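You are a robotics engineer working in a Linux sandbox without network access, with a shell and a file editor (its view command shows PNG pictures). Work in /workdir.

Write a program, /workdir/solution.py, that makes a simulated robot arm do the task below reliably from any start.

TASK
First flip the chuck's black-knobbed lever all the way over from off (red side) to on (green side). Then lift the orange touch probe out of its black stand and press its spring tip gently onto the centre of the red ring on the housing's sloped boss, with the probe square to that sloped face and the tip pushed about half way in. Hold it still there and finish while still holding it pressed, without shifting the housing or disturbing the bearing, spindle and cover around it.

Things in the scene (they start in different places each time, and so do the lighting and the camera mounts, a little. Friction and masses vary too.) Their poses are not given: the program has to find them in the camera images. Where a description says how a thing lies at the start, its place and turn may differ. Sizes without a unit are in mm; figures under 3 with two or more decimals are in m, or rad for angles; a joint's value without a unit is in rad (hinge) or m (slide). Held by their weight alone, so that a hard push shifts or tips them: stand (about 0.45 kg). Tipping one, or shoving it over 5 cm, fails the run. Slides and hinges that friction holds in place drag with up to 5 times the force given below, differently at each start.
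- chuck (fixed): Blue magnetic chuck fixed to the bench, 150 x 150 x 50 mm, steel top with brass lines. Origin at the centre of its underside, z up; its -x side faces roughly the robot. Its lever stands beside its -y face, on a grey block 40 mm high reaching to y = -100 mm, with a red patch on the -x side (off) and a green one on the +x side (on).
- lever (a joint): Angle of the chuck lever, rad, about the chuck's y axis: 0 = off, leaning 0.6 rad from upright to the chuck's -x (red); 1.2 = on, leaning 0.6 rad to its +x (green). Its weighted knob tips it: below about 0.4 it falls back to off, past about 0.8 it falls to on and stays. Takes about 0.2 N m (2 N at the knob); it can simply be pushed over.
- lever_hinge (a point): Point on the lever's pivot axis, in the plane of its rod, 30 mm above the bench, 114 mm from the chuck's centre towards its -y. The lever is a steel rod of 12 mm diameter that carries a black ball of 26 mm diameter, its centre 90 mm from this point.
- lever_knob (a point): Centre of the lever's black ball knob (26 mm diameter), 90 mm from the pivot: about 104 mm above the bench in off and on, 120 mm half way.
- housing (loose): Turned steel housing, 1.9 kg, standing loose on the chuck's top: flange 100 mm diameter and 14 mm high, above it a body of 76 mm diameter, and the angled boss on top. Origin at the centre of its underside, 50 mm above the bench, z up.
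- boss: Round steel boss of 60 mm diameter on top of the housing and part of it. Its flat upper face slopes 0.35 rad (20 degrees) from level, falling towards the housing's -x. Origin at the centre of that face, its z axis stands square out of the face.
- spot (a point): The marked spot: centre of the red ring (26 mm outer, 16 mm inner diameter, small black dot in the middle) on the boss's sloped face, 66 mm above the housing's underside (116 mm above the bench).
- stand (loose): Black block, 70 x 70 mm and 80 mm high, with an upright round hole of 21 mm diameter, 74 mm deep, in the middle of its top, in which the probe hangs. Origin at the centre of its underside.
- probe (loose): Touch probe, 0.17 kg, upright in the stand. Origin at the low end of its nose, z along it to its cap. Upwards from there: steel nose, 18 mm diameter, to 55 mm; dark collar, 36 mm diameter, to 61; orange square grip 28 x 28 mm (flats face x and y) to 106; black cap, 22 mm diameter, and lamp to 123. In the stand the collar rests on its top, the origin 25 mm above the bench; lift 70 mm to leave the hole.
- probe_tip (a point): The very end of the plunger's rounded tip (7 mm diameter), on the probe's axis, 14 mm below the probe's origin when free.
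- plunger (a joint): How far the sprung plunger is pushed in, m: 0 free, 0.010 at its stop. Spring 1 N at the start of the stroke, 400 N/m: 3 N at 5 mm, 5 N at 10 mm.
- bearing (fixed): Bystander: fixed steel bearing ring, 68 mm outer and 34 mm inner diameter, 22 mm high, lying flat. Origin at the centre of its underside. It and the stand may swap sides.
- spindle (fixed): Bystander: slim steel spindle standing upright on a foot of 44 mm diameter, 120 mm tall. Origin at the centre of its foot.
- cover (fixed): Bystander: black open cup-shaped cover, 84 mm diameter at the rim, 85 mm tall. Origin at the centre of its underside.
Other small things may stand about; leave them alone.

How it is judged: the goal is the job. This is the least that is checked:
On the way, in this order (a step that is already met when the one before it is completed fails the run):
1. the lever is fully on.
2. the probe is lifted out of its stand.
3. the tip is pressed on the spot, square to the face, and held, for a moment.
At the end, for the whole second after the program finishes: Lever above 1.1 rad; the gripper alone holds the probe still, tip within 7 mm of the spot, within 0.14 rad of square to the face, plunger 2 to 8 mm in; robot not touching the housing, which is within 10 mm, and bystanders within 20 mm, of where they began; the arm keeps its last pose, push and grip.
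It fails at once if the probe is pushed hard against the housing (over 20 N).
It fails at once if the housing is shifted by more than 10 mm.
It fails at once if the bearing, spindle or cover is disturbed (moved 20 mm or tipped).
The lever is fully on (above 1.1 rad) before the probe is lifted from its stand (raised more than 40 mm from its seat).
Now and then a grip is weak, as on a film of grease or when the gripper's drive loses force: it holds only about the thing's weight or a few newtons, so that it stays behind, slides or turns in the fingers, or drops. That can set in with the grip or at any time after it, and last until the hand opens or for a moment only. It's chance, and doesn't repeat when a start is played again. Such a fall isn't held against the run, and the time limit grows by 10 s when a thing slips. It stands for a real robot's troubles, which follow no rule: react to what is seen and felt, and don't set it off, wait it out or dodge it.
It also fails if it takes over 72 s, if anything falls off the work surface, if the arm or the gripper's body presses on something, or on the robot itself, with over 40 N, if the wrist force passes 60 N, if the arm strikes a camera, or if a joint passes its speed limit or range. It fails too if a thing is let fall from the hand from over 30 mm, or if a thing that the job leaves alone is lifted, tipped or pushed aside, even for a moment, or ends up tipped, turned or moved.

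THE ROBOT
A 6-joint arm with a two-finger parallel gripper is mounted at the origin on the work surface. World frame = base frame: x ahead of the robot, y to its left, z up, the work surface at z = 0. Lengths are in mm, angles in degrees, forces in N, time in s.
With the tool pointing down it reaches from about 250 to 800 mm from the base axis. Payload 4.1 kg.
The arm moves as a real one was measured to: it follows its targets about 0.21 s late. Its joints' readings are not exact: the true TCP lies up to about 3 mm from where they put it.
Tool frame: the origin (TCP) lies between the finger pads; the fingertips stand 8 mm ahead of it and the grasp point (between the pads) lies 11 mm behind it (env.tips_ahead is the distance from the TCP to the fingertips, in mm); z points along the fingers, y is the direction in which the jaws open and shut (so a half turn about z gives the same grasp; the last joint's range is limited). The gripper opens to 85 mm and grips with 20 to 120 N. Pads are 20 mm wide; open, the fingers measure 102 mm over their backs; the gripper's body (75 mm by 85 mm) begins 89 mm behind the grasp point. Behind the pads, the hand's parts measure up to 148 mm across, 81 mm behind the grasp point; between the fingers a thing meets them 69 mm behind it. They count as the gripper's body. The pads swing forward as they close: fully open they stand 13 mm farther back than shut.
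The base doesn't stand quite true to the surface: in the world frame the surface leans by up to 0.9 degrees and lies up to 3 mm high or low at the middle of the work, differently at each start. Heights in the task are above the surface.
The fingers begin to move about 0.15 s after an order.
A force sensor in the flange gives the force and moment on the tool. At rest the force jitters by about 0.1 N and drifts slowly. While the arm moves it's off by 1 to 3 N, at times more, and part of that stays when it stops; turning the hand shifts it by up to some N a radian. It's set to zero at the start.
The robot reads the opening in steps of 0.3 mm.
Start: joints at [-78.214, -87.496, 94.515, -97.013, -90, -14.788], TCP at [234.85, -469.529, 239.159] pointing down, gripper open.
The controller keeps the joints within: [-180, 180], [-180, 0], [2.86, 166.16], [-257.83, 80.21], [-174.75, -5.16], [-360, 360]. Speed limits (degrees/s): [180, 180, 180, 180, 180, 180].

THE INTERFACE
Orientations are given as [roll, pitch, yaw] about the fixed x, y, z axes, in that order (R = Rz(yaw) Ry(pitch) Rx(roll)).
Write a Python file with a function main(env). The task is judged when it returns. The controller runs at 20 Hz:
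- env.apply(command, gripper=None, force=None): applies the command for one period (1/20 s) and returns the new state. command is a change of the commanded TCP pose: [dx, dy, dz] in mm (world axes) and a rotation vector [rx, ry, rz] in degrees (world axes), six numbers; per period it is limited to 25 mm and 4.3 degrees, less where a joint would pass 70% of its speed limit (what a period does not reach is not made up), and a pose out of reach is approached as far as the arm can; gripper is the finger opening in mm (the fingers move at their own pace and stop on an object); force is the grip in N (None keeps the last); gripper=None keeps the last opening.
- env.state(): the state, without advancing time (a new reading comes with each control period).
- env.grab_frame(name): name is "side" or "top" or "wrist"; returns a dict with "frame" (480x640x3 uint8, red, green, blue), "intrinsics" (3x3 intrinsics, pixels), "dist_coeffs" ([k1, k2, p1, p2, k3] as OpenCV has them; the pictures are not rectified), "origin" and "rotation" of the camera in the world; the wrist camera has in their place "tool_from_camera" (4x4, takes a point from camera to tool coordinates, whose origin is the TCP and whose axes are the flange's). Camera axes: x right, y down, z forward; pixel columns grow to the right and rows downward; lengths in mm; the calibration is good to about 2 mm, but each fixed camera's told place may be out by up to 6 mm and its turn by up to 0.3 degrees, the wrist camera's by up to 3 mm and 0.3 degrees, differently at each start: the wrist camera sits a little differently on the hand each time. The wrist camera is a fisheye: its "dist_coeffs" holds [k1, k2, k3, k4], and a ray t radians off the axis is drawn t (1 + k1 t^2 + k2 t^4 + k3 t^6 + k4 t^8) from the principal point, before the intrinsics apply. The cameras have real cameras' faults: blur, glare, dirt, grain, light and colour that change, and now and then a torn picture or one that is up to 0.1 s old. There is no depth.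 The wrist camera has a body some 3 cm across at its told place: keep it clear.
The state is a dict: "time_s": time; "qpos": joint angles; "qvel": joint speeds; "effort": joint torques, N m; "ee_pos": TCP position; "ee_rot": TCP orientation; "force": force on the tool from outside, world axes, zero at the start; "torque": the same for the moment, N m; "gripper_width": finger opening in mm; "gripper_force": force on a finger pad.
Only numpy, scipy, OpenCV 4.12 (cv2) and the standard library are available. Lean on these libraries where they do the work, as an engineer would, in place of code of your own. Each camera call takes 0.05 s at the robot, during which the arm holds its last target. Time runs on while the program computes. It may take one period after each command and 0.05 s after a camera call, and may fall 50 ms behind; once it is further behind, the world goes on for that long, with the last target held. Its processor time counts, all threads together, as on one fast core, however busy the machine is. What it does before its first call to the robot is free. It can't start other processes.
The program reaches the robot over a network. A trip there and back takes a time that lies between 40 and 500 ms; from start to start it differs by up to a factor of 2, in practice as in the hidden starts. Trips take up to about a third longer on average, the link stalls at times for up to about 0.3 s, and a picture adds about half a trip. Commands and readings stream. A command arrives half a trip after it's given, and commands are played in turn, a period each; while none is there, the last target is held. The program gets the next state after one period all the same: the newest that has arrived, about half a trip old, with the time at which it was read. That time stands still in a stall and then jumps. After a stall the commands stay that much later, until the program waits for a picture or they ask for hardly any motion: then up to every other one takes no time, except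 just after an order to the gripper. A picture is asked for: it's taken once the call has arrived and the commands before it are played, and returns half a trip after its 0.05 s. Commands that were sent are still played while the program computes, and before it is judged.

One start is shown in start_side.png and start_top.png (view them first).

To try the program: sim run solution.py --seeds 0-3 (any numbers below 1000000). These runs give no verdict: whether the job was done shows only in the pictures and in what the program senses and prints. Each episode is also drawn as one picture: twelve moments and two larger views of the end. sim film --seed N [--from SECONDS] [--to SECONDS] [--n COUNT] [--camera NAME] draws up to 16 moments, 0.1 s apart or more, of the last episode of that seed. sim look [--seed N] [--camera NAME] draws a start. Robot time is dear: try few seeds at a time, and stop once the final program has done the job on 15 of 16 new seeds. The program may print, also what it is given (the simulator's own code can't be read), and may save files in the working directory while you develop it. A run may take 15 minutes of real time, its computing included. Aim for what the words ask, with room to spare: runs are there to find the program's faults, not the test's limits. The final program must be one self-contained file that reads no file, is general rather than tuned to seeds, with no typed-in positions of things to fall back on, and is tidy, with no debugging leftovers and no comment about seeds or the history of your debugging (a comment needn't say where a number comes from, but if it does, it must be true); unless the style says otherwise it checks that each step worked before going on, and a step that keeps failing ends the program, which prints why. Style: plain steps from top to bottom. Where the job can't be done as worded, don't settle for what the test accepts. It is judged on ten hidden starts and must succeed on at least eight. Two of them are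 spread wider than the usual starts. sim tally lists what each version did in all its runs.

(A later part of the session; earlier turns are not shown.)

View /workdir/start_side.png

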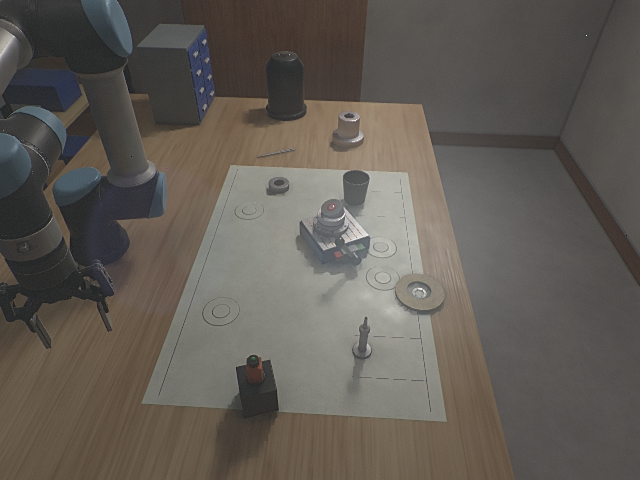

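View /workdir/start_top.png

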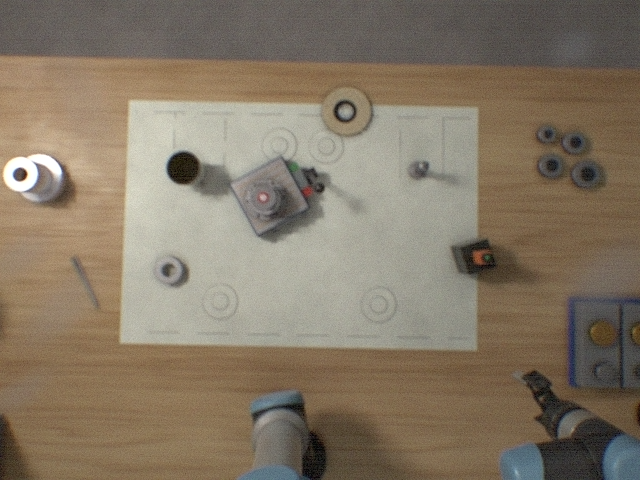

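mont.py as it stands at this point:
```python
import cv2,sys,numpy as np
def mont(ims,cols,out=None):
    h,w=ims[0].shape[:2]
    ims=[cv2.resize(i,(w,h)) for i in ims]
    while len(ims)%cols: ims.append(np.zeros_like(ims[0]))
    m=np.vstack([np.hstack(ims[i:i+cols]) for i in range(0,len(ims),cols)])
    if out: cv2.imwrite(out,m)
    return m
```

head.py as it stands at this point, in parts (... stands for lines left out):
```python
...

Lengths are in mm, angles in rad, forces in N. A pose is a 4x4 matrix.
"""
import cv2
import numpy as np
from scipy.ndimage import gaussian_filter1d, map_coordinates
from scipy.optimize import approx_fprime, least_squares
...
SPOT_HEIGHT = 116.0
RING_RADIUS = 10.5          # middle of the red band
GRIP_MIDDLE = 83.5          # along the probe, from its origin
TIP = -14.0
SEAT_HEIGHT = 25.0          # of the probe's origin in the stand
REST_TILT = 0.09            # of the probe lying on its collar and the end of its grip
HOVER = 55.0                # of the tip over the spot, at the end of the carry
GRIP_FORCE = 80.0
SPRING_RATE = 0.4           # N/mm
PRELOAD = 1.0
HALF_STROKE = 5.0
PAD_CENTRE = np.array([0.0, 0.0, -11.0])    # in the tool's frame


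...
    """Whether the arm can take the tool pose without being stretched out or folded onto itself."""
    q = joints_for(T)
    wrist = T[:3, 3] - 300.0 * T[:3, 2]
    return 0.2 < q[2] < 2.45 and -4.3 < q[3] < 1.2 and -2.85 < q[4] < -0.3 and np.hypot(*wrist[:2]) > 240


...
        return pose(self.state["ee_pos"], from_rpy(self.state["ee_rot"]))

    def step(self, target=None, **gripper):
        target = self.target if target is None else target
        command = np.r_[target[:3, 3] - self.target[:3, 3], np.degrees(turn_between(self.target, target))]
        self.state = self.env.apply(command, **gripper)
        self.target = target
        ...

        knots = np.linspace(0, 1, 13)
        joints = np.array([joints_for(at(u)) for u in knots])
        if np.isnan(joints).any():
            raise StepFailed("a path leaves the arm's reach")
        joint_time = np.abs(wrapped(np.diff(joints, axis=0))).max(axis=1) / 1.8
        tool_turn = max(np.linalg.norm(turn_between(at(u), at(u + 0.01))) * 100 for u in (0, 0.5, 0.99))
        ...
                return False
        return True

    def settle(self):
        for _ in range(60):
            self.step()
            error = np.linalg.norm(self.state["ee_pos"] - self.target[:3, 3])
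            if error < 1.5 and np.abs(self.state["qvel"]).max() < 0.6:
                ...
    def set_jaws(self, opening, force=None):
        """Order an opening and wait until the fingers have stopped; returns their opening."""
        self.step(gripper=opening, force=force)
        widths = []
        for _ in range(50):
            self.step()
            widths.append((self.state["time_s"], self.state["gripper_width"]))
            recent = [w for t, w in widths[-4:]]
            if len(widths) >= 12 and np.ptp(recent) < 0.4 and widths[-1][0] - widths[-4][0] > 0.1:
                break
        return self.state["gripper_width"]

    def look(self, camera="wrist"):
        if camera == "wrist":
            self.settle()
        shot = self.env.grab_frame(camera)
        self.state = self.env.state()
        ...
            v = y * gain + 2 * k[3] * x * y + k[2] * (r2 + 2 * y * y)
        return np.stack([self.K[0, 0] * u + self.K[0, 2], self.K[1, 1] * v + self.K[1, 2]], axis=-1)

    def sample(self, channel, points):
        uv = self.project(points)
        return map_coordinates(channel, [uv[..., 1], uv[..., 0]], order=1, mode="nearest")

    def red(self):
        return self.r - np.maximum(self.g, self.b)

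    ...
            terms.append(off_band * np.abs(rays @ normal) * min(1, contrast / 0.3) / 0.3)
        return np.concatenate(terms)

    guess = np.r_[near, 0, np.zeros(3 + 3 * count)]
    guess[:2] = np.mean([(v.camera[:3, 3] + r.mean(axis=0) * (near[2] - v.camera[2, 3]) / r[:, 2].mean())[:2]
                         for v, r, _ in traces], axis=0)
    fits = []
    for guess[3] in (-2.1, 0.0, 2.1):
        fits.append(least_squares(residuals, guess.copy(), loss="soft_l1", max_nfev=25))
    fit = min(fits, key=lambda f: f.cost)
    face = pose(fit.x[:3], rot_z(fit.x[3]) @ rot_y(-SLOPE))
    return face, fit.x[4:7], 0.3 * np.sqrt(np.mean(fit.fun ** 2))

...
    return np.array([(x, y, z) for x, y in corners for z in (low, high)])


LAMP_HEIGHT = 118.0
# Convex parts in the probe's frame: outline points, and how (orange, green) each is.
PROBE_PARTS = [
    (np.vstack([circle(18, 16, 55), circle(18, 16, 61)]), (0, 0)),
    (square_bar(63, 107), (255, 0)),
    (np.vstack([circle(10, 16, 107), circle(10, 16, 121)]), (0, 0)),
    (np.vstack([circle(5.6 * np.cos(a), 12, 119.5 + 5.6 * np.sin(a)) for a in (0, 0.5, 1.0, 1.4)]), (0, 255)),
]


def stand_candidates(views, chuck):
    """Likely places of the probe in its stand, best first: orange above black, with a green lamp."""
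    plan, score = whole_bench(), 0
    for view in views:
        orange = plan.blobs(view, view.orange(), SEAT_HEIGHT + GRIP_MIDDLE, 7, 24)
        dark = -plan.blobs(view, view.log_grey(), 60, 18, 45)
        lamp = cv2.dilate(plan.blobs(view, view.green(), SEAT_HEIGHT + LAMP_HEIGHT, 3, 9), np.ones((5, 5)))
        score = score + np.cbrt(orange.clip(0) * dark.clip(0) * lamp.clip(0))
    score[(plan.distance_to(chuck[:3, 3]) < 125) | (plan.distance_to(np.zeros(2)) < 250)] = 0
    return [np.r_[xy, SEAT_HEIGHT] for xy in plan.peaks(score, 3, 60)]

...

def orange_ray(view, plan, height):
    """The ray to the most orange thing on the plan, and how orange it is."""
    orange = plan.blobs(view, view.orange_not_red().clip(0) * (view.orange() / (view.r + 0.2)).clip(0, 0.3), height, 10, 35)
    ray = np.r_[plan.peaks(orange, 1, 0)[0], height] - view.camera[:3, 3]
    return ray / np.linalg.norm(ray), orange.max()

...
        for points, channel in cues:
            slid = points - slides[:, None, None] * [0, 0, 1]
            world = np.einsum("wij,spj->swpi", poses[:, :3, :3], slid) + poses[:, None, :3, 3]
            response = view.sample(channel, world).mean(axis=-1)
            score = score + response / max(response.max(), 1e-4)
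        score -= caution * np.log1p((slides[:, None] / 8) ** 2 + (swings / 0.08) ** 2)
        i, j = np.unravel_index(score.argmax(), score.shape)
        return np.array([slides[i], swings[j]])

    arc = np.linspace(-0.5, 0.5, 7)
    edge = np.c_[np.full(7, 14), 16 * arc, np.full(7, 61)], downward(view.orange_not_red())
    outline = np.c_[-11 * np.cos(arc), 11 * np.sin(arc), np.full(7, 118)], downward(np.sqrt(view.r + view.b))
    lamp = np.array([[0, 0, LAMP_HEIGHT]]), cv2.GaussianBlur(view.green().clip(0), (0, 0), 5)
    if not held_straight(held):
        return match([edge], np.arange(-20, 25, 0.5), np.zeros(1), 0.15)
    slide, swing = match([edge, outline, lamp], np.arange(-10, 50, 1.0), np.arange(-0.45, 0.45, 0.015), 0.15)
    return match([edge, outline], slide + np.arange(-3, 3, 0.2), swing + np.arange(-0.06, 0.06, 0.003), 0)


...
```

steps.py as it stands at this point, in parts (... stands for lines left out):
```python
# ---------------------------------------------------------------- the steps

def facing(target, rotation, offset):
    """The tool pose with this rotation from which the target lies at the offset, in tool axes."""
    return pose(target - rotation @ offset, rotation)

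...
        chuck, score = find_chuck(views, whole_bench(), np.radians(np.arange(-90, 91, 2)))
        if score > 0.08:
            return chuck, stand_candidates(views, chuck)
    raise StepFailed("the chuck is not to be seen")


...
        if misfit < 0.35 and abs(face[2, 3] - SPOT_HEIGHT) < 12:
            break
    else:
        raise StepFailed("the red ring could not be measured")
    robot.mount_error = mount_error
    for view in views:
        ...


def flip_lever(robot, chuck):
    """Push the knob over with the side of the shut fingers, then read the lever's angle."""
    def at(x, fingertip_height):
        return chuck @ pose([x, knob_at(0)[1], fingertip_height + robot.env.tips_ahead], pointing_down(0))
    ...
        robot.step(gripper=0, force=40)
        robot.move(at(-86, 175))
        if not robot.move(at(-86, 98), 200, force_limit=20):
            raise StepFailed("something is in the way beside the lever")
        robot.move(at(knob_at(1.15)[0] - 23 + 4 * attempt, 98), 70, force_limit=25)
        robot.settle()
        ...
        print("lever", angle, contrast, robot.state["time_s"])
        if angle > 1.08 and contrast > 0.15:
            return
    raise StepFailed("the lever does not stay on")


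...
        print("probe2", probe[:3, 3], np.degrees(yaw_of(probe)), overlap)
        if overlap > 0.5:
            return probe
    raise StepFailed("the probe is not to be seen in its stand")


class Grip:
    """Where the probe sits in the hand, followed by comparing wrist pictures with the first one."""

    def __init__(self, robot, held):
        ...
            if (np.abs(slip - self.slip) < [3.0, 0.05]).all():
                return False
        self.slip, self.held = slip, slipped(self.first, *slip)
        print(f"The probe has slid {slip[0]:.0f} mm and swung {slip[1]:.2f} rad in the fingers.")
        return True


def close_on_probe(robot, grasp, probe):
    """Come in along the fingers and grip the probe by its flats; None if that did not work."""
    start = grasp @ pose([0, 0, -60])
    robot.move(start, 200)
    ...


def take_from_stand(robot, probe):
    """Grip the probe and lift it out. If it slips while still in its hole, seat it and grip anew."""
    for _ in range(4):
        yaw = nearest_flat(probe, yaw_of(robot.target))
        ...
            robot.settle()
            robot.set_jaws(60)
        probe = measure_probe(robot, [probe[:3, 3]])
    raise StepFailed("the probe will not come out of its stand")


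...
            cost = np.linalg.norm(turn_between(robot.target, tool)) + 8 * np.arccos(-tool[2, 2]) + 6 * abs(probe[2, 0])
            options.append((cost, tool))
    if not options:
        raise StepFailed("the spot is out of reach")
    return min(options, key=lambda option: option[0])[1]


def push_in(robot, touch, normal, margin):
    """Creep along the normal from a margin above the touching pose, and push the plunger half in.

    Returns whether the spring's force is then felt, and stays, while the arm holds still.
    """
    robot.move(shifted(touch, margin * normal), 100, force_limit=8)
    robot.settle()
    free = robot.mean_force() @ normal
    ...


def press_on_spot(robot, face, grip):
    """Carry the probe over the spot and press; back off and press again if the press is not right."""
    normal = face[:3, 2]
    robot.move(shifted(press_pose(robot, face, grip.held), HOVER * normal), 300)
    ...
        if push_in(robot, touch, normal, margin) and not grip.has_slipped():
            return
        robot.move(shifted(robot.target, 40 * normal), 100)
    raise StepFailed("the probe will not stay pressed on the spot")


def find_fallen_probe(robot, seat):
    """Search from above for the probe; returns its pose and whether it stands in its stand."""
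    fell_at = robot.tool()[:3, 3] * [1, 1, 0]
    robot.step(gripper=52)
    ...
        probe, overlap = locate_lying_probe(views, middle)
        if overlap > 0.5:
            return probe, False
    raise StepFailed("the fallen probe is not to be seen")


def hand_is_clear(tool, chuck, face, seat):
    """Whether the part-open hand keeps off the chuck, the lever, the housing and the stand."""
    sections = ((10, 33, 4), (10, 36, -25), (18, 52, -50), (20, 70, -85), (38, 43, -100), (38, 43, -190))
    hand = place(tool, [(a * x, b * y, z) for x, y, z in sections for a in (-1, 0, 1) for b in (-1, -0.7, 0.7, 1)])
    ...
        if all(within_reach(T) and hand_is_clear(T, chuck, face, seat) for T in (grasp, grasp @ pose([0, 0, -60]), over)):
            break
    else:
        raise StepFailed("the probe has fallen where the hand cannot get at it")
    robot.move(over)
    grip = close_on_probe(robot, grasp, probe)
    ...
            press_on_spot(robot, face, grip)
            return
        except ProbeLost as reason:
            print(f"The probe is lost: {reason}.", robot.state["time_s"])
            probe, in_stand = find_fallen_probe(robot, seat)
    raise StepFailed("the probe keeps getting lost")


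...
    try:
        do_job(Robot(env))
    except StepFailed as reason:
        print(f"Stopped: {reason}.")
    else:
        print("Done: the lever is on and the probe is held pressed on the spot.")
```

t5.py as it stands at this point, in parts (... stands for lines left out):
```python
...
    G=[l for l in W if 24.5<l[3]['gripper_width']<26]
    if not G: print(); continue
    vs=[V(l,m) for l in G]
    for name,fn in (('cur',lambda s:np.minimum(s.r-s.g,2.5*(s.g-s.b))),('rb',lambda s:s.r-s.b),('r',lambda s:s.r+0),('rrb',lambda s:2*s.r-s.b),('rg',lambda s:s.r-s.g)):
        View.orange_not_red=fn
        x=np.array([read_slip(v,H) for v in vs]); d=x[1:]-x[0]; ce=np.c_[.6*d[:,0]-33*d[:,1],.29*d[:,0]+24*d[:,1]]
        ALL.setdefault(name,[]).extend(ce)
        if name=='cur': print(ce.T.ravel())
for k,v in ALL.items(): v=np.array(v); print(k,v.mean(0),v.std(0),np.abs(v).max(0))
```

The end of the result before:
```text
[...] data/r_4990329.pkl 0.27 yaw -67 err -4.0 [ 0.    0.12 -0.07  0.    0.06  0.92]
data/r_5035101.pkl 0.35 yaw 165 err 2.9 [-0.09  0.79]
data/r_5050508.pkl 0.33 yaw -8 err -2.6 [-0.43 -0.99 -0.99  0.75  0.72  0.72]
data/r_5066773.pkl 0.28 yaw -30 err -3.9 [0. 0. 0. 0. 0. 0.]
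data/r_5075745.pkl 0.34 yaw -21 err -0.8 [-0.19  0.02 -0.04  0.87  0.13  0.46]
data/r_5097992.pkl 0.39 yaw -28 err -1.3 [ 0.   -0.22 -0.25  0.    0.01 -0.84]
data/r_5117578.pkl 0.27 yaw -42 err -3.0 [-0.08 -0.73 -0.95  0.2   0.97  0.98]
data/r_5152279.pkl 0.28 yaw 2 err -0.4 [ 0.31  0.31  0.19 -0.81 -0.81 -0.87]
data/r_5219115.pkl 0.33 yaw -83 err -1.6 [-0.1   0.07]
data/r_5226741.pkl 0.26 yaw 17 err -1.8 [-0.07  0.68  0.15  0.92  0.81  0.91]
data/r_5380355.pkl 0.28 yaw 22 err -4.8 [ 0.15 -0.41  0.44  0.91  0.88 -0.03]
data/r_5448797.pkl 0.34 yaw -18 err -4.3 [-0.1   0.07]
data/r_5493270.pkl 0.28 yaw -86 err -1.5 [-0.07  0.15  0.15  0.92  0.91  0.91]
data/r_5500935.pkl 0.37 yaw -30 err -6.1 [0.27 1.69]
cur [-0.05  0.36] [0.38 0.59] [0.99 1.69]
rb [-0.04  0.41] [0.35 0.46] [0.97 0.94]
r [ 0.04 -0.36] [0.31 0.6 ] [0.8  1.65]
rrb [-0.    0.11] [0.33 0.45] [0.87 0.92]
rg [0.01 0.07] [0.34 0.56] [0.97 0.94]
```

```bash
cd /workdir; python3 - <<'E'
s=open('head.py').read()
s=s.replace("import cv2\n","from itertools import combinations\n\nimport cv2\n",1)
s=s.replace('''    def sample(self, channel, points):
        uv = self.project(points)
        return map_coordinates(channel, [uv[..., 1], uv[..., 0]], order=1, mode="nearest")''','''    def sample(self, channel, points, order=1):
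        uv = self.project(points)
        return map_coordinates(channel, [uv[..., 1], uv[..., 0]], order=order, mode="nearest", prefilter=False)''')
s=s.replace("view.sample(channel, world).mean","view.sample(channel, world, order=3).mean")
s=s.replace('''    arc = np.linspace(-0.5, 0.5, 7)
    edge = np.c_[np.full(7, 14), 16 * arc, np.full(7, 61)], downward(view.orange_not_red())
    outline = np.c_[-11 * np.cos(arc), 11 * np.sin(arc), np.full(7, 118)], downward(np.sqrt(view.r + view.b))
''','''    edge = GRIP_EDGE, downward(view.orange_not_red())
    sharp_edge = GRIP_EDGE, downward(2 * view.r - view.b)
    outline = CAP_OUTLINE, downward(np.sqrt(view.r + view.b))
''').replace("return match([edge, outline], slide","return match([sharp_edge, outline], slide")
s=s.replace('''

def stand_candidates''','''# Lines that the wrist camera sees well on the probe in the hand.
GRIP_EDGE = np.array([(14, y, 61) for y in np.linspace(-8, 8, 7)])
CAP_OUTLINE = np.array([(-11 * np.cos(a), 11 * np.sin(a), 118) for a in np.linspace(-0.5, 0.5, 7)])


def stand_candidates''').replace("(0, 255)),\n]\n\n#","(0, 255)),\n]\n#")
s=s.replace("LAMP_HEIGHT = 118.0\n# Convex parts in the probe's frame: outline points, and how (orange, green) each is.","# Collar, grip, cap and lamp as they appear in pictures: corner points, and (orange, green) colour.")
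s=s.replace("TIP = -14.0\n","LAMP_HEIGHT = 118.0\nTIP = -14.0\n")
s=s.replace('''    score[(plan.distance_to(chuck[:3, 3]) < 125) | (plan.distance_to(np.zeros(2)) < 250)] = 0''','''    from_base = plan.distance_to(np.zeros(2))
    score[(plan.distance_to(chuck[:3, 3]) < 125) | (from_base < 250) | (from_base > 820)] = 0''')
s='\n'.join(l for l in s.split('\n') if not l.strip().startswith('print('))
s=s.replace("return 0.2 < q[2] < 2.45","return 0.35 < q[2] < 2.45")
s=s.replace('''        if np.isnan(joints).any():
            raise''','''        if not (joints[:, 2] < 2.6).all():
            raise''')
s=s.replace('''            widths.append((self.state["time_s"], self.state["gripper_width"]))
            recent = [w for t, w in widths[-4:]]
            if len(widths) >= 12 and np.ptp(recent) < 0.4 and widths[-1][0] - widths[-4][0] > 0.1:
                break
''','''            readings.append((self.state["time_s"], self.state["gripper_width"]))
            duration, movement = np.ptp(readings[-4:], axis=0)
            if readings[-1][0] - readings[0][0] > 0.6 and duration > 0.1 and movement < 0.4:
                break
''').replace("        widths = []\n","        readings = []\n")
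s=s.replace('''    orange = plan.blobs(view, view.orange_not_red().clip(0) * (view.orange() / (view.r + 0.2)).clip(0, 0.3), height, 10, 35)
''','''    purity = (view.orange() / (view.r + 0.2)).clip(0, 0.3)
    orange = plan.blobs(view, view.orange_not_red().clip(0) * purity, height, 10, 35)
''')
s=s.replace('''    fits = []
    for guess[3] in (-2.1, 0.0, 2.1):
        fits.append(least_squares(residuals, guess.copy(), loss="soft_l1", max_nfev=25))
''','''    fits = [least_squares(residuals, np.r_[middle, near[2], yaw, np.zeros(3 + 3 * count)],
                          loss="soft_l1", max_nfev=25) for yaw in (-2.1, 0.0, 2.1)]
''').replace('''    guess = np.r_[near, 0, np.zeros(3 + 3 * count)]
    guess[:2] = np.mean([(v.camera[:3, 3] + r.mean(axis=0) * (near[2] - v.camera[2, 3]) / r[:, 2].mean())[:2]
                         for v, r, _ in traces], axis=0)
''','''    middle = np.mean([view.point_on(rays.mean(axis=0), near[2])[:2] for view, rays, _ in traces], axis=0)
''')
s=s.replace('''    def red(self):''','''    def point_on(self, ray, height):
        return self.camera[:3, 3] + ray * (height - self.camera[2, 3]) / ray[2]

    def red(self):''')
s=s.replace("PRELOAD = 1.0\nHALF_STROKE = 5.0\n","PRELOAD = 1.0               # the spring's force at the start of its stroke\nHALF_STROKE = 5.0\n")
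s=s.replace('''    def settle(self):
''','''    def settle(self):
        """Hold the target until the arm has caught up with it."""
''').replace('''    def look(self, camera="wrist"):
''','''    def look(self, camera="wrist"):
        """Take a picture; for the wrist camera, once the arm is still."""
''').replace('''        target = self.target if target is None else target
''','''        """One control period. While the probe is carried, notices when it is gone."""
        target = self.target if target is None else target
''')
open('head.py','w').write(s)
E
cat > steps.py <<'E'


# ---------------------------------------------------------------- the steps

def facing(target, rotation, offset):
    """The tool pose with this rotation from which the target lies at the offset, in tool axes."""
    return pose(target - rotation @ offset, rotation)


def survey(robot):
    """Find the chuck and likely places of the stand roughly, with the fixed cameras."""
    for _ in range(3):
        views = [robot.look("top"), robot.look("side")]
        chuck, score = find_chuck(views, whole_bench(), np.radians(np.arange(-90, 91, 2)))
        if score > 0.08:
            return chuck, stand_candidates(views, chuck)
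    raise StepFailed("the chuck is not to be seen")


def measure_boss(robot, chuck):
    """Look at the ring until three views agree; returns the face's pose and a better chuck pose."""
    near = place(chuck, [0, 0, SPOT_HEIGHT])
    views, traces = [], []
    robot.step(gripper=60)
    for yaw, lean in ((-90, 20), (0, 0), (90, 20), (170, 15), (45, 10), (-45, 10)):
        rotation = pointing_down(np.radians(yaw)) @ rot_y(-np.radians(lean))
        robot.move(facing(near, rotation, [30, 0, 60]))
        views.append(robot.look())
        rays, contrast = trace_ring(views[-1], near)
        if len(rays) < 24 or contrast < 0.08:
            continue
        traces.append((views[-1], rays, contrast))
        fits = [fit_boss([*pair, traces[-1]], near) for pair in combinations(traces[:-1], 2)]
        fits = [fit for fit in fits if fit[2] < 0.3 and abs(fit[0][2, 3] - SPOT_HEIGHT) < 12]
        if fits:
            break
    else:
        raise StepFailed("the red ring could not be measured")
    face, robot.mount_error, _ = min(fits, key=lambda fit: fit[2])
    for view in views:
        view.camera[:3, 3] += view.tool[:3, :3] @ robot.mount_error
    yaws = yaw_of(chuck) + np.radians(np.arange(-8, 8, 0.5))
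    chuck, _ = find_chuck(views[:2], around(near, 170, 1.5), yaws, face[2, 3] - SPOT_HEIGHT)
    print(f"The spot is at {face[:3, 3].round(1)}, the housing turned by {yaw_of(face):.2f} rad.")
    return face, chuck


def flip_lever(robot, chuck):
    """Push the knob over with the side of the shut fingers, then read the lever's angle."""
    def at(x, fingertip_height):
        return chuck @ pose([x, knob_at(0)[1], fingertip_height + robot.env.tips_ahead], pointing_down(0))

    behind_knob = 23.0      # the ball's radius and half a pad's width
    start = knob_at(0)[0] - behind_knob - 12
    robot.step(gripper=0, force=40)
    for attempt in range(3):
        robot.move(at(start, 175))
        if not robot.move(at(start, 98), 200, force_limit=20):
            raise StepFailed("something is in the way beside the lever")
        robot.move(at(knob_at(1.15)[0] - behind_knob + 4 * attempt, 98), 70, force_limit=25)
        robot.settle()
        robot.move(at(10, 110), 200)
        robot.move(at(-15, 175))
        angle, contrast = lever_angle(robot.look(), chuck)
        print(f"The lever is seen at {angle:.2f} rad.")
        if angle > 1.1 and contrast > 0.15:
            return
    raise StepFailed("the lever does not stay on")


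def nearest_flat(probe, yaw):
    """Of the four yaws that are square to the upright probe's flats, the nearest."""
    return yaw + wrapped(4 * (yaw_of(probe) - yaw)) / 4


def measure_probe(robot, candidates):
    """Find the probe in its stand from two wrist pictures, trying each likely place in turn."""
    robot.step(gripper=60)
    for near in candidates:
        robot.rise_to(215)
        top, yaw = near + [0, 0, LAMP_HEIGHT], np.arctan2(near[1], near[0]) / 2
        outlooks = [facing(top, pointing_down(yaw), [x, y, 60]) for x, y in ((130, 0), (30, 130), (30, -130))]
        robot.move(next(filter(within_reach, outlooks), outlooks[0]))
        views = [robot.look()]
        probe, overlap = locate_upright_probe(views, near)
        if overlap < 0.4:
            continue
        top[:2] = probe[:2, 3]
        robot.move(facing(top, pointing_down(nearest_flat(probe, yaw)), [0, 0, 35]))
        views.append(robot.look())
        probe, overlap = locate_upright_probe(views, np.r_[top[:2], near[2]])
        if overlap > 0.5:
            print(f"The probe stands at {probe[:3, 3].round(1)}.")
            return probe
    raise StepFailed("the probe is not to be seen in its stand")


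class Grip:
    """Where the probe sits in the hand, followed by comparing wrist pictures with the first one."""

    def __init__(self, robot, held):
        self.robot, self.first, self.held = robot, held, held
        self.reference = read_slip(robot.look(), held)
        self.slip = np.zeros(2)

    def has_slipped(self):
        """Whether two pictures in a row show that the probe has moved; if so, update its pose."""
        lines = np.vstack([GRIP_EDGE, CAP_OUTLINE])
        for _ in range(2):
            view = self.robot.look()
            slip = read_slip(view, self.first) - self.reference
            held = slipped(self.first, *slip)
            before, now = (view.project(place(view.tool @ T, lines)) for T in (self.held, held))
            if np.abs(now - before).max() < (2.2 if held_straight(self.first) else 5.0):
                return False
        self.slip, self.held = slip, held
        print(f"The probe has slid {slip[0]:.0f} mm and swung {slip[1]:.2f} rad in the fingers.")
        return True


def close_on_probe(robot, grasp, probe):
    """Come in along the fingers and grip the probe by its flats; None if that did not work."""
    start = grasp @ pose([0, 0, -60])
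    robot.move(start, 200)
    arrived = robot.move(grasp, 100, force_limit=15)
    robot.settle()
    if arrived and 22 < robot.set_jaws(0, GRIP_FORCE) < 30:
        grip = Grip(robot, np.linalg.inv(grasp) @ probe)
        if robot.state["gripper_force"] > GRIP_FORCE / 2:
            return grip
    print("The grip on the probe is not firm.")
    robot.set_jaws(55)
    robot.move(start, 150)
    return None


def press_poses(face, held):
    """The reachable tool poses that put the free tip on the spot, square to the face."""
    tools = [face @ pose([0, 0, -TIP], rot_z(turn)) @ np.linalg.inv(held)
             for turn in np.radians(np.arange(0, 360, 30))]
    return [tool for tool in tools if within_reach(tool) and within_reach(shifted(tool, HOVER * face[:3, 2]))]


def best_press_pose(robot, face, held):
    """A near press pose with the hand upright and the probe's weight not swinging it in the pads."""
    def cost(tool):
        lean, swinging_weight = np.arccos(-tool[2, 2]), abs((tool @ held)[2, 0])
        return np.linalg.norm(turn_between(robot.target, tool)) + 8 * lean + 6 * swinging_weight

    options = press_poses(face, held)
    if not options:
        raise StepFailed("the spot is out of reach")
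    return min(options, key=cost)


def take_from_stand(robot, probe, face):
    """Grip the probe and lift it out. If it slips while still in its hole, seat it and grip anew."""
    held = pose(PAD_CENTRE, pointing_down(0)) @ pose([0, 0, -GRIP_MIDDLE - 0.5])
    if not press_poses(face, held):
        # A far face that slopes away from the robot is in reach only with the probe held at a slant.
        held = slipped(held, 3.0, 0.45)
    for _ in range(4):
        probe = pose(probe[:3, 3], rot_z(nearest_flat(probe, yaw_of(robot.target))))
        grasp = probe @ np.linalg.inv(held)
        grip = close_on_probe(robot, grasp, probe)
        if grip:
            robot.move(shifted(grasp, [0, 0, 25]), 80)
            if not grip.has_slipped():
                robot.carrying = True
                robot.move(shifted(grasp, [0, 0, 150]), 200)
                return grip
            robot.move(shifted(grasp, [0, 0, np.clip(grip.slip[0] + 3, 3, 25)]), 60, force_limit=10)
            robot.settle()
            robot.set_jaws(60)
        probe = measure_probe(robot, [probe[:3, 3]])
    raise StepFailed("the probe will not come out of its stand")


def push_in(robot, touch, normal, margin):
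    """Creep along the normal from a margin above the touching pose, and push the plunger half in.

    The force reading wanders while the arm moves, so the depth is counted from the point of contact.
    Returns whether the spring's force is then felt, and stays, while the arm holds still.
    """
    robot.move(shifted(touch, (margin + 15) * normal), 100)
    if not robot.move(shifted(touch, margin * normal), 25, force_limit=6):
        return False
    robot.settle()
    free = robot.mean_force() @ normal
    depths, pushes, torques = [], [], []

    def step_to(depth):
        robot.step(shifted(touch, -depth * normal))
        depths.append((touch[:3, 3] - robot.state["ee_pos"]) @ normal)
        pushes.append(robot.state["force"] @ normal - free)
        torques.append(robot.state["torque"])

    for depth in np.arange(-margin, margin + 6, CREEP_SPEED * PERIOD):
        step_to(depth)
        if np.mean(pushes[-3:]) > 1.9 or pushes[-1] > 4:
            break
    else:
        return False
    for _ in range(8):
        step_to(depth)
    if np.ptp(depths) < 1.5:
        return False
    contact, drift = find_contact(np.array(depths), np.array(pushes), np.array(torques))
    # The arm gives a little under the load, so it is sent slightly further.
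    robot.move(shifted(touch, -(contact + HALF_STROKE + 0.5) * normal), CREEP_SPEED)
    robot.settle()
    forces = [robot.mean_force(10) @ normal - free - drift / 2 for _ in range(3)]
    print(f"The tip touched {contact:+.1f} mm from the expected depth and pushes with {forces[-1]:.1f} N.")
    return 1.8 < min(forces) and max(forces) < 4.2 and np.ptp(forces) < 0.6


def press_on_spot(robot, face, grip):
    """Carry the probe over the spot and press; back off and press again if the press is not right."""
    normal = face[:3, 2]
    robot.move(shifted(best_press_pose(robot, face, grip.held), HOVER * normal), 300)
    for attempt in range(4):
        grip.has_slipped()
        well_known = attempt == 0 and held_straight(grip.held) and not grip.slip.any()
        touch = best_press_pose(robot, face, grip.held)
        if push_in(robot, touch, normal, 10 if well_known else 14) and not grip.has_slipped():
            return
        robot.move(shifted(robot.target, 40 * normal), 100)
    raise StepFailed("the probe will not stay pressed on the spot")


def find_fallen_probe(robot, seat):
    """Search from above for the probe; returns its pose and whether it stands in its stand."""
    fell_at = robot.tool()[:3, 3] * [1, 1, 0]
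    robot.step(gripper=52)
    robot.rise_to(250)
    outward = np.arctan2(fell_at[1], fell_at[0])
    for yaw in outward + np.radians([0, 120, -120]):
        robot.move(facing(fell_at, pointing_down(yaw), [50, 0, 280]))
        view = robot.look()
        ray, strength = orange_ray(view, around(fell_at, 320, 4), 40)
        if strength < 0.018:
            continue
        if np.linalg.norm(view.point_on(ray, seat[2, 3] + GRIP_MIDDLE)[:2] - seat[:2, 3]) < 18:
            return measure_probe(robot, [seat[:3, 3]]), True
        middle = view.point_on(ray, 35)
        views = []
        for side in (-100, 100):
            robot.move(facing(middle, pointing_down(outward), [30, side, 150]))
            views.append(robot.look())
        rays = [orange_ray(view, around(middle, 70, 2), 35)[0] for view in views]
        across = [np.eye(3) - np.outer(ray, ray) for ray in rays]
        middle = np.linalg.solve(sum(across), sum(A @ view.camera[:3, 3] for A, view in zip(across, views)))
        probe, overlap = locate_lying_probe(views, middle)
        if overlap > 0.6:
            print(f"The probe lies at {middle.round(1)}.")
            return probe, False
    raise StepFailed("the fallen probe is not to be seen")


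def hand_is_clear(tool, chuck, face, seat):
    """Whether the part-open hand keeps off the chuck, the lever, the housing and the stand."""
    sections = ((10, 34, 4), (10, 35, -12), (10, 37, -28), (18, 52, -50), (20, 74, -88),
                (38, 43, -100), (38, 43, -145), (38, 43, -190))
    hand = place(tool, [(a * x, b * y, z) for x, y, z in sections for a in (-1, 0, 1) for b in (-1, -0.75, 0.75, 1)])
    local = place(np.linalg.inv(chuck), hand)
    x, y, z = local.T
    lever = np.linspace([0, -114, 30], knob_at(1.2), 8)
    from_housing = np.linalg.norm(hand[:, :2] - face[:2, 3], axis=1)
    from_stand = np.linalg.norm(hand[:, :2] - seat[:2, 3], axis=1)
    hits = [(abs(x) < 77) & (abs(y) < 77) & (z < 51),
            (abs(x) < 45) & (abs(y + 88) < 14) & (z < 42),
            np.linalg.norm(local[:, None] - lever, axis=2).min(axis=1) < 19,
            (from_housing < 53) & (z < 67),
            (from_housing < 41) & (z < 130),
            (from_stand < 48) & (z < 84)]
    return not np.any(hits)


def take_from_bench(robot, probe, chuck, face, seat):
    """Grip the lying probe, with the hand leaning over its cap as far as there is room, and lift it."""
    for lean in np.radians([45, 30, 15, 0, -15]):
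        rotation = probe[:3, :3] @ (rot_y(np.pi / 2 - lean) @ pointing_down(0)).T
        above_axis = 19 * np.cos(lean) + 10 * abs(np.sin(lean)) - 11     # keeps the fingertips off the bench
        grasp = facing(place(probe, [above_axis, 0, GRIP_MIDDLE + 5]), rotation, PAD_CENTRE)
        start = grasp @ pose([0, 0, -60])
        over = shifted(start, [0, 0, 190 - start[2, 3]])
        way = (grasp, grasp @ pose([0, 0, -30]), start, shifted(start, [0, 0, 40]), over)
        if all(within_reach(tool) and hand_is_clear(tool, chuck, face, seat) for tool in way):
            break
    else:
        raise StepFailed("the probe has fallen where the hand cannot get at it")
    robot.move(over)
    grip = close_on_probe(robot, grasp, probe)
    if not grip:
        raise ProbeLost("it could not be gripped where it lies")
    robot.carrying = True
    robot.rise_to(250)
    return grip


def do_job(robot):
    chuck, stand_places = survey(robot)
    face, chuck = measure_boss(robot, chuck)
    flip_lever(robot, chuck)
    seat = measure_probe(robot, stand_places)
    probe, in_stand = seat, True
    for _ in range(3):
        try:
            if in_stand:
                grip = take_from_stand(robot, probe, face)
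            else:
                grip = take_from_bench(robot, probe, chuck, face, seat)
            press_on_spot(robot, face, grip)
            return
        except ProbeLost as reason:
            print(f"The probe is lost: {reason}.")
            probe, in_stand = find_fallen_probe(robot, seat)
    raise StepFailed("the probe keeps getting lost")


def main(env):
    try:
        do_job(Robot(env))
    except StepFailed as reason:
        print(f"Stopped: {reason}.")
    else:
        print("Done: the lever is on and the probe is held pressed on the spot.")
E
sed -i 's/^HALF_STROKE = 5.0/HALF_STROKE = 5.0\nCREEP_SPEED = 5.0           # mm\/s/' head.py
cat head.py steps.py > solution.py
python3 - <<'E'
s=open('t5.py').read()
a=s.index("    for name,fn"); b=s.index("for k,v in ALL")
s=s[:a]+'''    t=time.time(); x=np.array([read_slip(v,H) for v in vs]); d=x[1:]-x[0]; L=np.vstack([GRIP_EDGE,CAP_OUTLINE]); v=vs[0]
    px=[np.abs(v.project(place(v.tool@H,L))-v.project(place(v.tool@slipped(H,*k),L))).max() for k in d]
    print(np.array(px),d.T.ravel(),round((time.time()-t)/len(vs),2))
'''
open('t5.py','w').write(s)
E
OMP_NUM_THREADS=1 python3 t5.py
```

```bash
cd /workdir; mkdir -p looks; for s in $(seq 100 147); do f=$(sim look --seed $s --camera top | cut -d' ' -f2); mv $f looks/t$s.png; done
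cat > t6.py <<'E'
from solution import *; from mont import mont; import pickle
d=pickle.load(open('data/p0_0.pkl','rb')); out=[]
for i in range(100,148):
    sh=dict(d['top']); sh['frame']=cv2.imread(f'looks/t{i}.png')[...,::-1].copy(); v=View(sh,np.eye(4),0)
    c,s=find_chuck([v],whole_bench(),np.radians(np.arange(-90,91,2))); st=stand_candidates([v],c)
    print(i,round(s,2),c[:2,3].round(),round(np.degrees(yaw_of(c))),st[0][:2],place(np.linalg.inv(c),st[0])[:2].round())
    im=sh['frame'][...,::-1].copy()
    cv2.polylines(im,[v.project(place(c,[[75,75,50],[75,-75,50],[-75,-75,50],[-75,75,50]])).round().astype(int)],True,(0,255,0),2)
    for k,p in enumerate(st): cv2.circle(im,v.project(p+[0,0,85]).round().astype(int),20-6*k,(255,0,0) if k==0 else (0,0,255),2)
    out.append(cv2.resize(im[70:400,60:580],None,fx=.64,fy=.64))
mont(out,6,'m.png')
E
python3 t6.py
```

View /workdir/m.png

```text
data/r_4875115.pkl 0.28 yaw -10 err 0.5 [0.51 0.69 0.24 0.36] [ 0.6   1.2   0.   -0.4   0.    0.01 -0.01 -0.01] 0.02
data/r_4990329.pkl 0.27 yaw -67 err -4.0 [0.15 0.29 0.24] [ 0.2   0.2  -0.    0.   -0.   -0.01] 0.02
data/r_5035101.pkl 0.35 yaw 165 err 2.9 [0.3] [0.4  0.01] 0.02
data/r_5050508.pkl 0.33 yaw -8 err -2.6 [0.23 0.74 0.79] [-0.4  -1.   -1.2  -0.   -0.   -0.01] 0.02
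data/r_5066773.pkl 0.28 yaw -30 err -3.9 [0.22 0.15 0.  ] [0.2  0.2  0.   0.01 0.   0.  ] 0.02
data/r_5075745.pkl 0.34 yaw -21 err -0.8 [0.3  0.22 0.22] [0.4  0.2  0.2  0.01 0.01 0.01] 0.02
data/r_5097992.pkl 0.39 yaw -28 err -1.3 [0.12 0.39 0.57] [ 0.   -0.6  -1.   -0.   -0.   -0.01] 0.02
data/r_5117578.pkl 0.27 yaw -42 err -3.0 [0.15 0.78 1.13] [-0.2  -0.2  -0.6  -0.    0.02  0.02] 0.02
data/r_5152279.pkl 0.28 yaw 2 err -0.4 [0.45 0.58 0.44] [ 0.6  -0.6  -0.6   0.01 -0.02 -0.01] 0.02
data/r_5219115.pkl 0.33 yaw -83 err -1.6 [0.44] [0.4  0.01] 0.02
data/r_5226741.pkl 0.26 yaw 17 err -1.8 [0.44 0.91 0.63] [ 0.6   0.8   0.6   0.01 -0.01 -0.  ] 0.02
data/r_5380355.pkl 0.28 yaw 22 err -4.8 [0.74 0.67 0.93] [ 0.8  -1.2  -0.8   0.02 -0.01 -0.03] 0.02
data/r_5448797.pkl 0.34 yaw -18 err -4.3 [0.44] [0.4  0.01] 0.02
data/r_5493270.pkl 0.28 yaw -86 err -1.5 [0.15 0.49 0.65] [ 0.2  -0.   -0.4   0.   -0.01 -0.02] 0.02
data/r_5500935.pkl 0.37 yaw -30 err -6.1 [0.23] [0.4 0. ] 0.02
```

```text
100 0.36 [648. -21.] 0 [598. 224.] [-50. 245.]
101 0.31 [728. -33.] 0 [526. 276.] [-202.  309.]
102 0.34 [479.  63.] 6 [ 518. -252.] [   6. -317.]
103 0.3 [556.  90.] 20 [ 494. -412.] [-230. -451.]
104 0.37 [562. -66.] -36 [534. 356.] [-270.  325.]
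105 0.33 [559.  -8.] -2 [ 546. -392.] [   0. -384.]
106 0.38 [703.  40.] -12 [650. 224.] [-90. 169.]
107 0.29 [563. -53.] 6 [490. 412.] [-24. 470.]
108 0.29 [601. -75.] -28 [ 442. -224.] [ -70. -206.]
109 0.34 [512. 136.] -10 [446. 428.] [-115.  277.]
110 0.38 [588. 100.] 14 [430. 264.] [-114.  197.]
111 0.33 [631. -70.] 12 [362. 276.] [-191.  394.]
112 0.31 [687. 162.] 12 [ 434. -408.] [-366. -505.]
113 0.3 [681. -67.] -16 [ 562. -256.] [ -63. -215.]
114 0.34 [ 531. -133.] 6 [ 454. -292.] [ -93. -150.]
115 0.32 [695. -49.] 6 [458. 256.] [-204.  328.]
116 0.34 [531.  -8.] 18 [ 558. -284.] [ -59. -271.]
117 0.37 [585.  41.] -18 [546. 404.] [-149.  333.]
118 0.32 [732.  60.] -10 [ 514. -224.] [-165. -317.]
119 0.41 [689.  41.] -18 [570. 412.] [-227.  316.]
120 0.35 [589. -83.] -16 [462. 232.] [-209.  268.]
121 0.38 [540.  18.] 20 [466. 416.] [ 66. 399.]
122 0.32 [ 624. -125.] -8 [ 534. -348.] [ -59. -233.]
123 0.14 [ 733. -549.] 44 [ 498. -224.] [ 57. 397.]
124 0.39 [683. 108.] 18 [ 582. -240.] [-203. -300.]
125 0.28 [615. -84.] -12 [478. 368.] [-228.  414.]
126 0.33 [594. -20.] 22 [546. 340.] [ 90. 352.]
127 0.3 [569.  26.] 2 [494. 364.] [-63. 341.]
128 0.31 [572. -65.] -8 [ 458. -348.] [ -74. -296.]
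129 0.29 [599. -89.] 6 [ 630. -284.] [  10. -197.]
130 0.32 [700.  57.] -20 [538. 292.] [-232.  165.]
131 0.31 [608. -45.] -8 [646. 184.] [  5. 232.]
132 0.39 [563.  96.] 18 [ 458. -368.] [-243. -409.]
133 0.31 [595. -28.] -12 [ 470. -392.] [ -46. -382.]
134 0.37 [560.  63.] 0 [ 474. -292.] [ -86. -355.]
135 0.39 [628. -88.] 14 [ 446. -320.] [-233. -181.]
136 0.33 [ 676. -105.] 0 [ 458. -284.] [-218. -179.]
137 0.39 [567. -64.] -12 [450. 172.] [-163.  206.]
138 0.32 [695.  39.] 6 [418. 280.] [-250.  269.]
139 0.31 [540. 109.] 8 [ 442. -196.] [-140. -289.]
140 0.28 [609. 150.] -6 [490. 340.] [-138.  176.]
141 0.36 [504.  52.] 14 [374. 228.] [-84. 202.]
142 0.39 [683.  19.] 6 [406. 436.] [-232.  444.]
143 0.15 [319. 466.] 82 [ 450. -356.] [-796. -244.]
144 0.31 [ 593. -119.] -38 [470. 196.] [-290.  172.]
145 0.29 [505. -15.] -28 [574. 220.] [-49. 240.]
146 0.34 [576. 130.] 24 [ 510. -396.] [-274. -454.]
147 0.39 [530.  85.] -4 [ 386. -320.] [-116. -414.]
```

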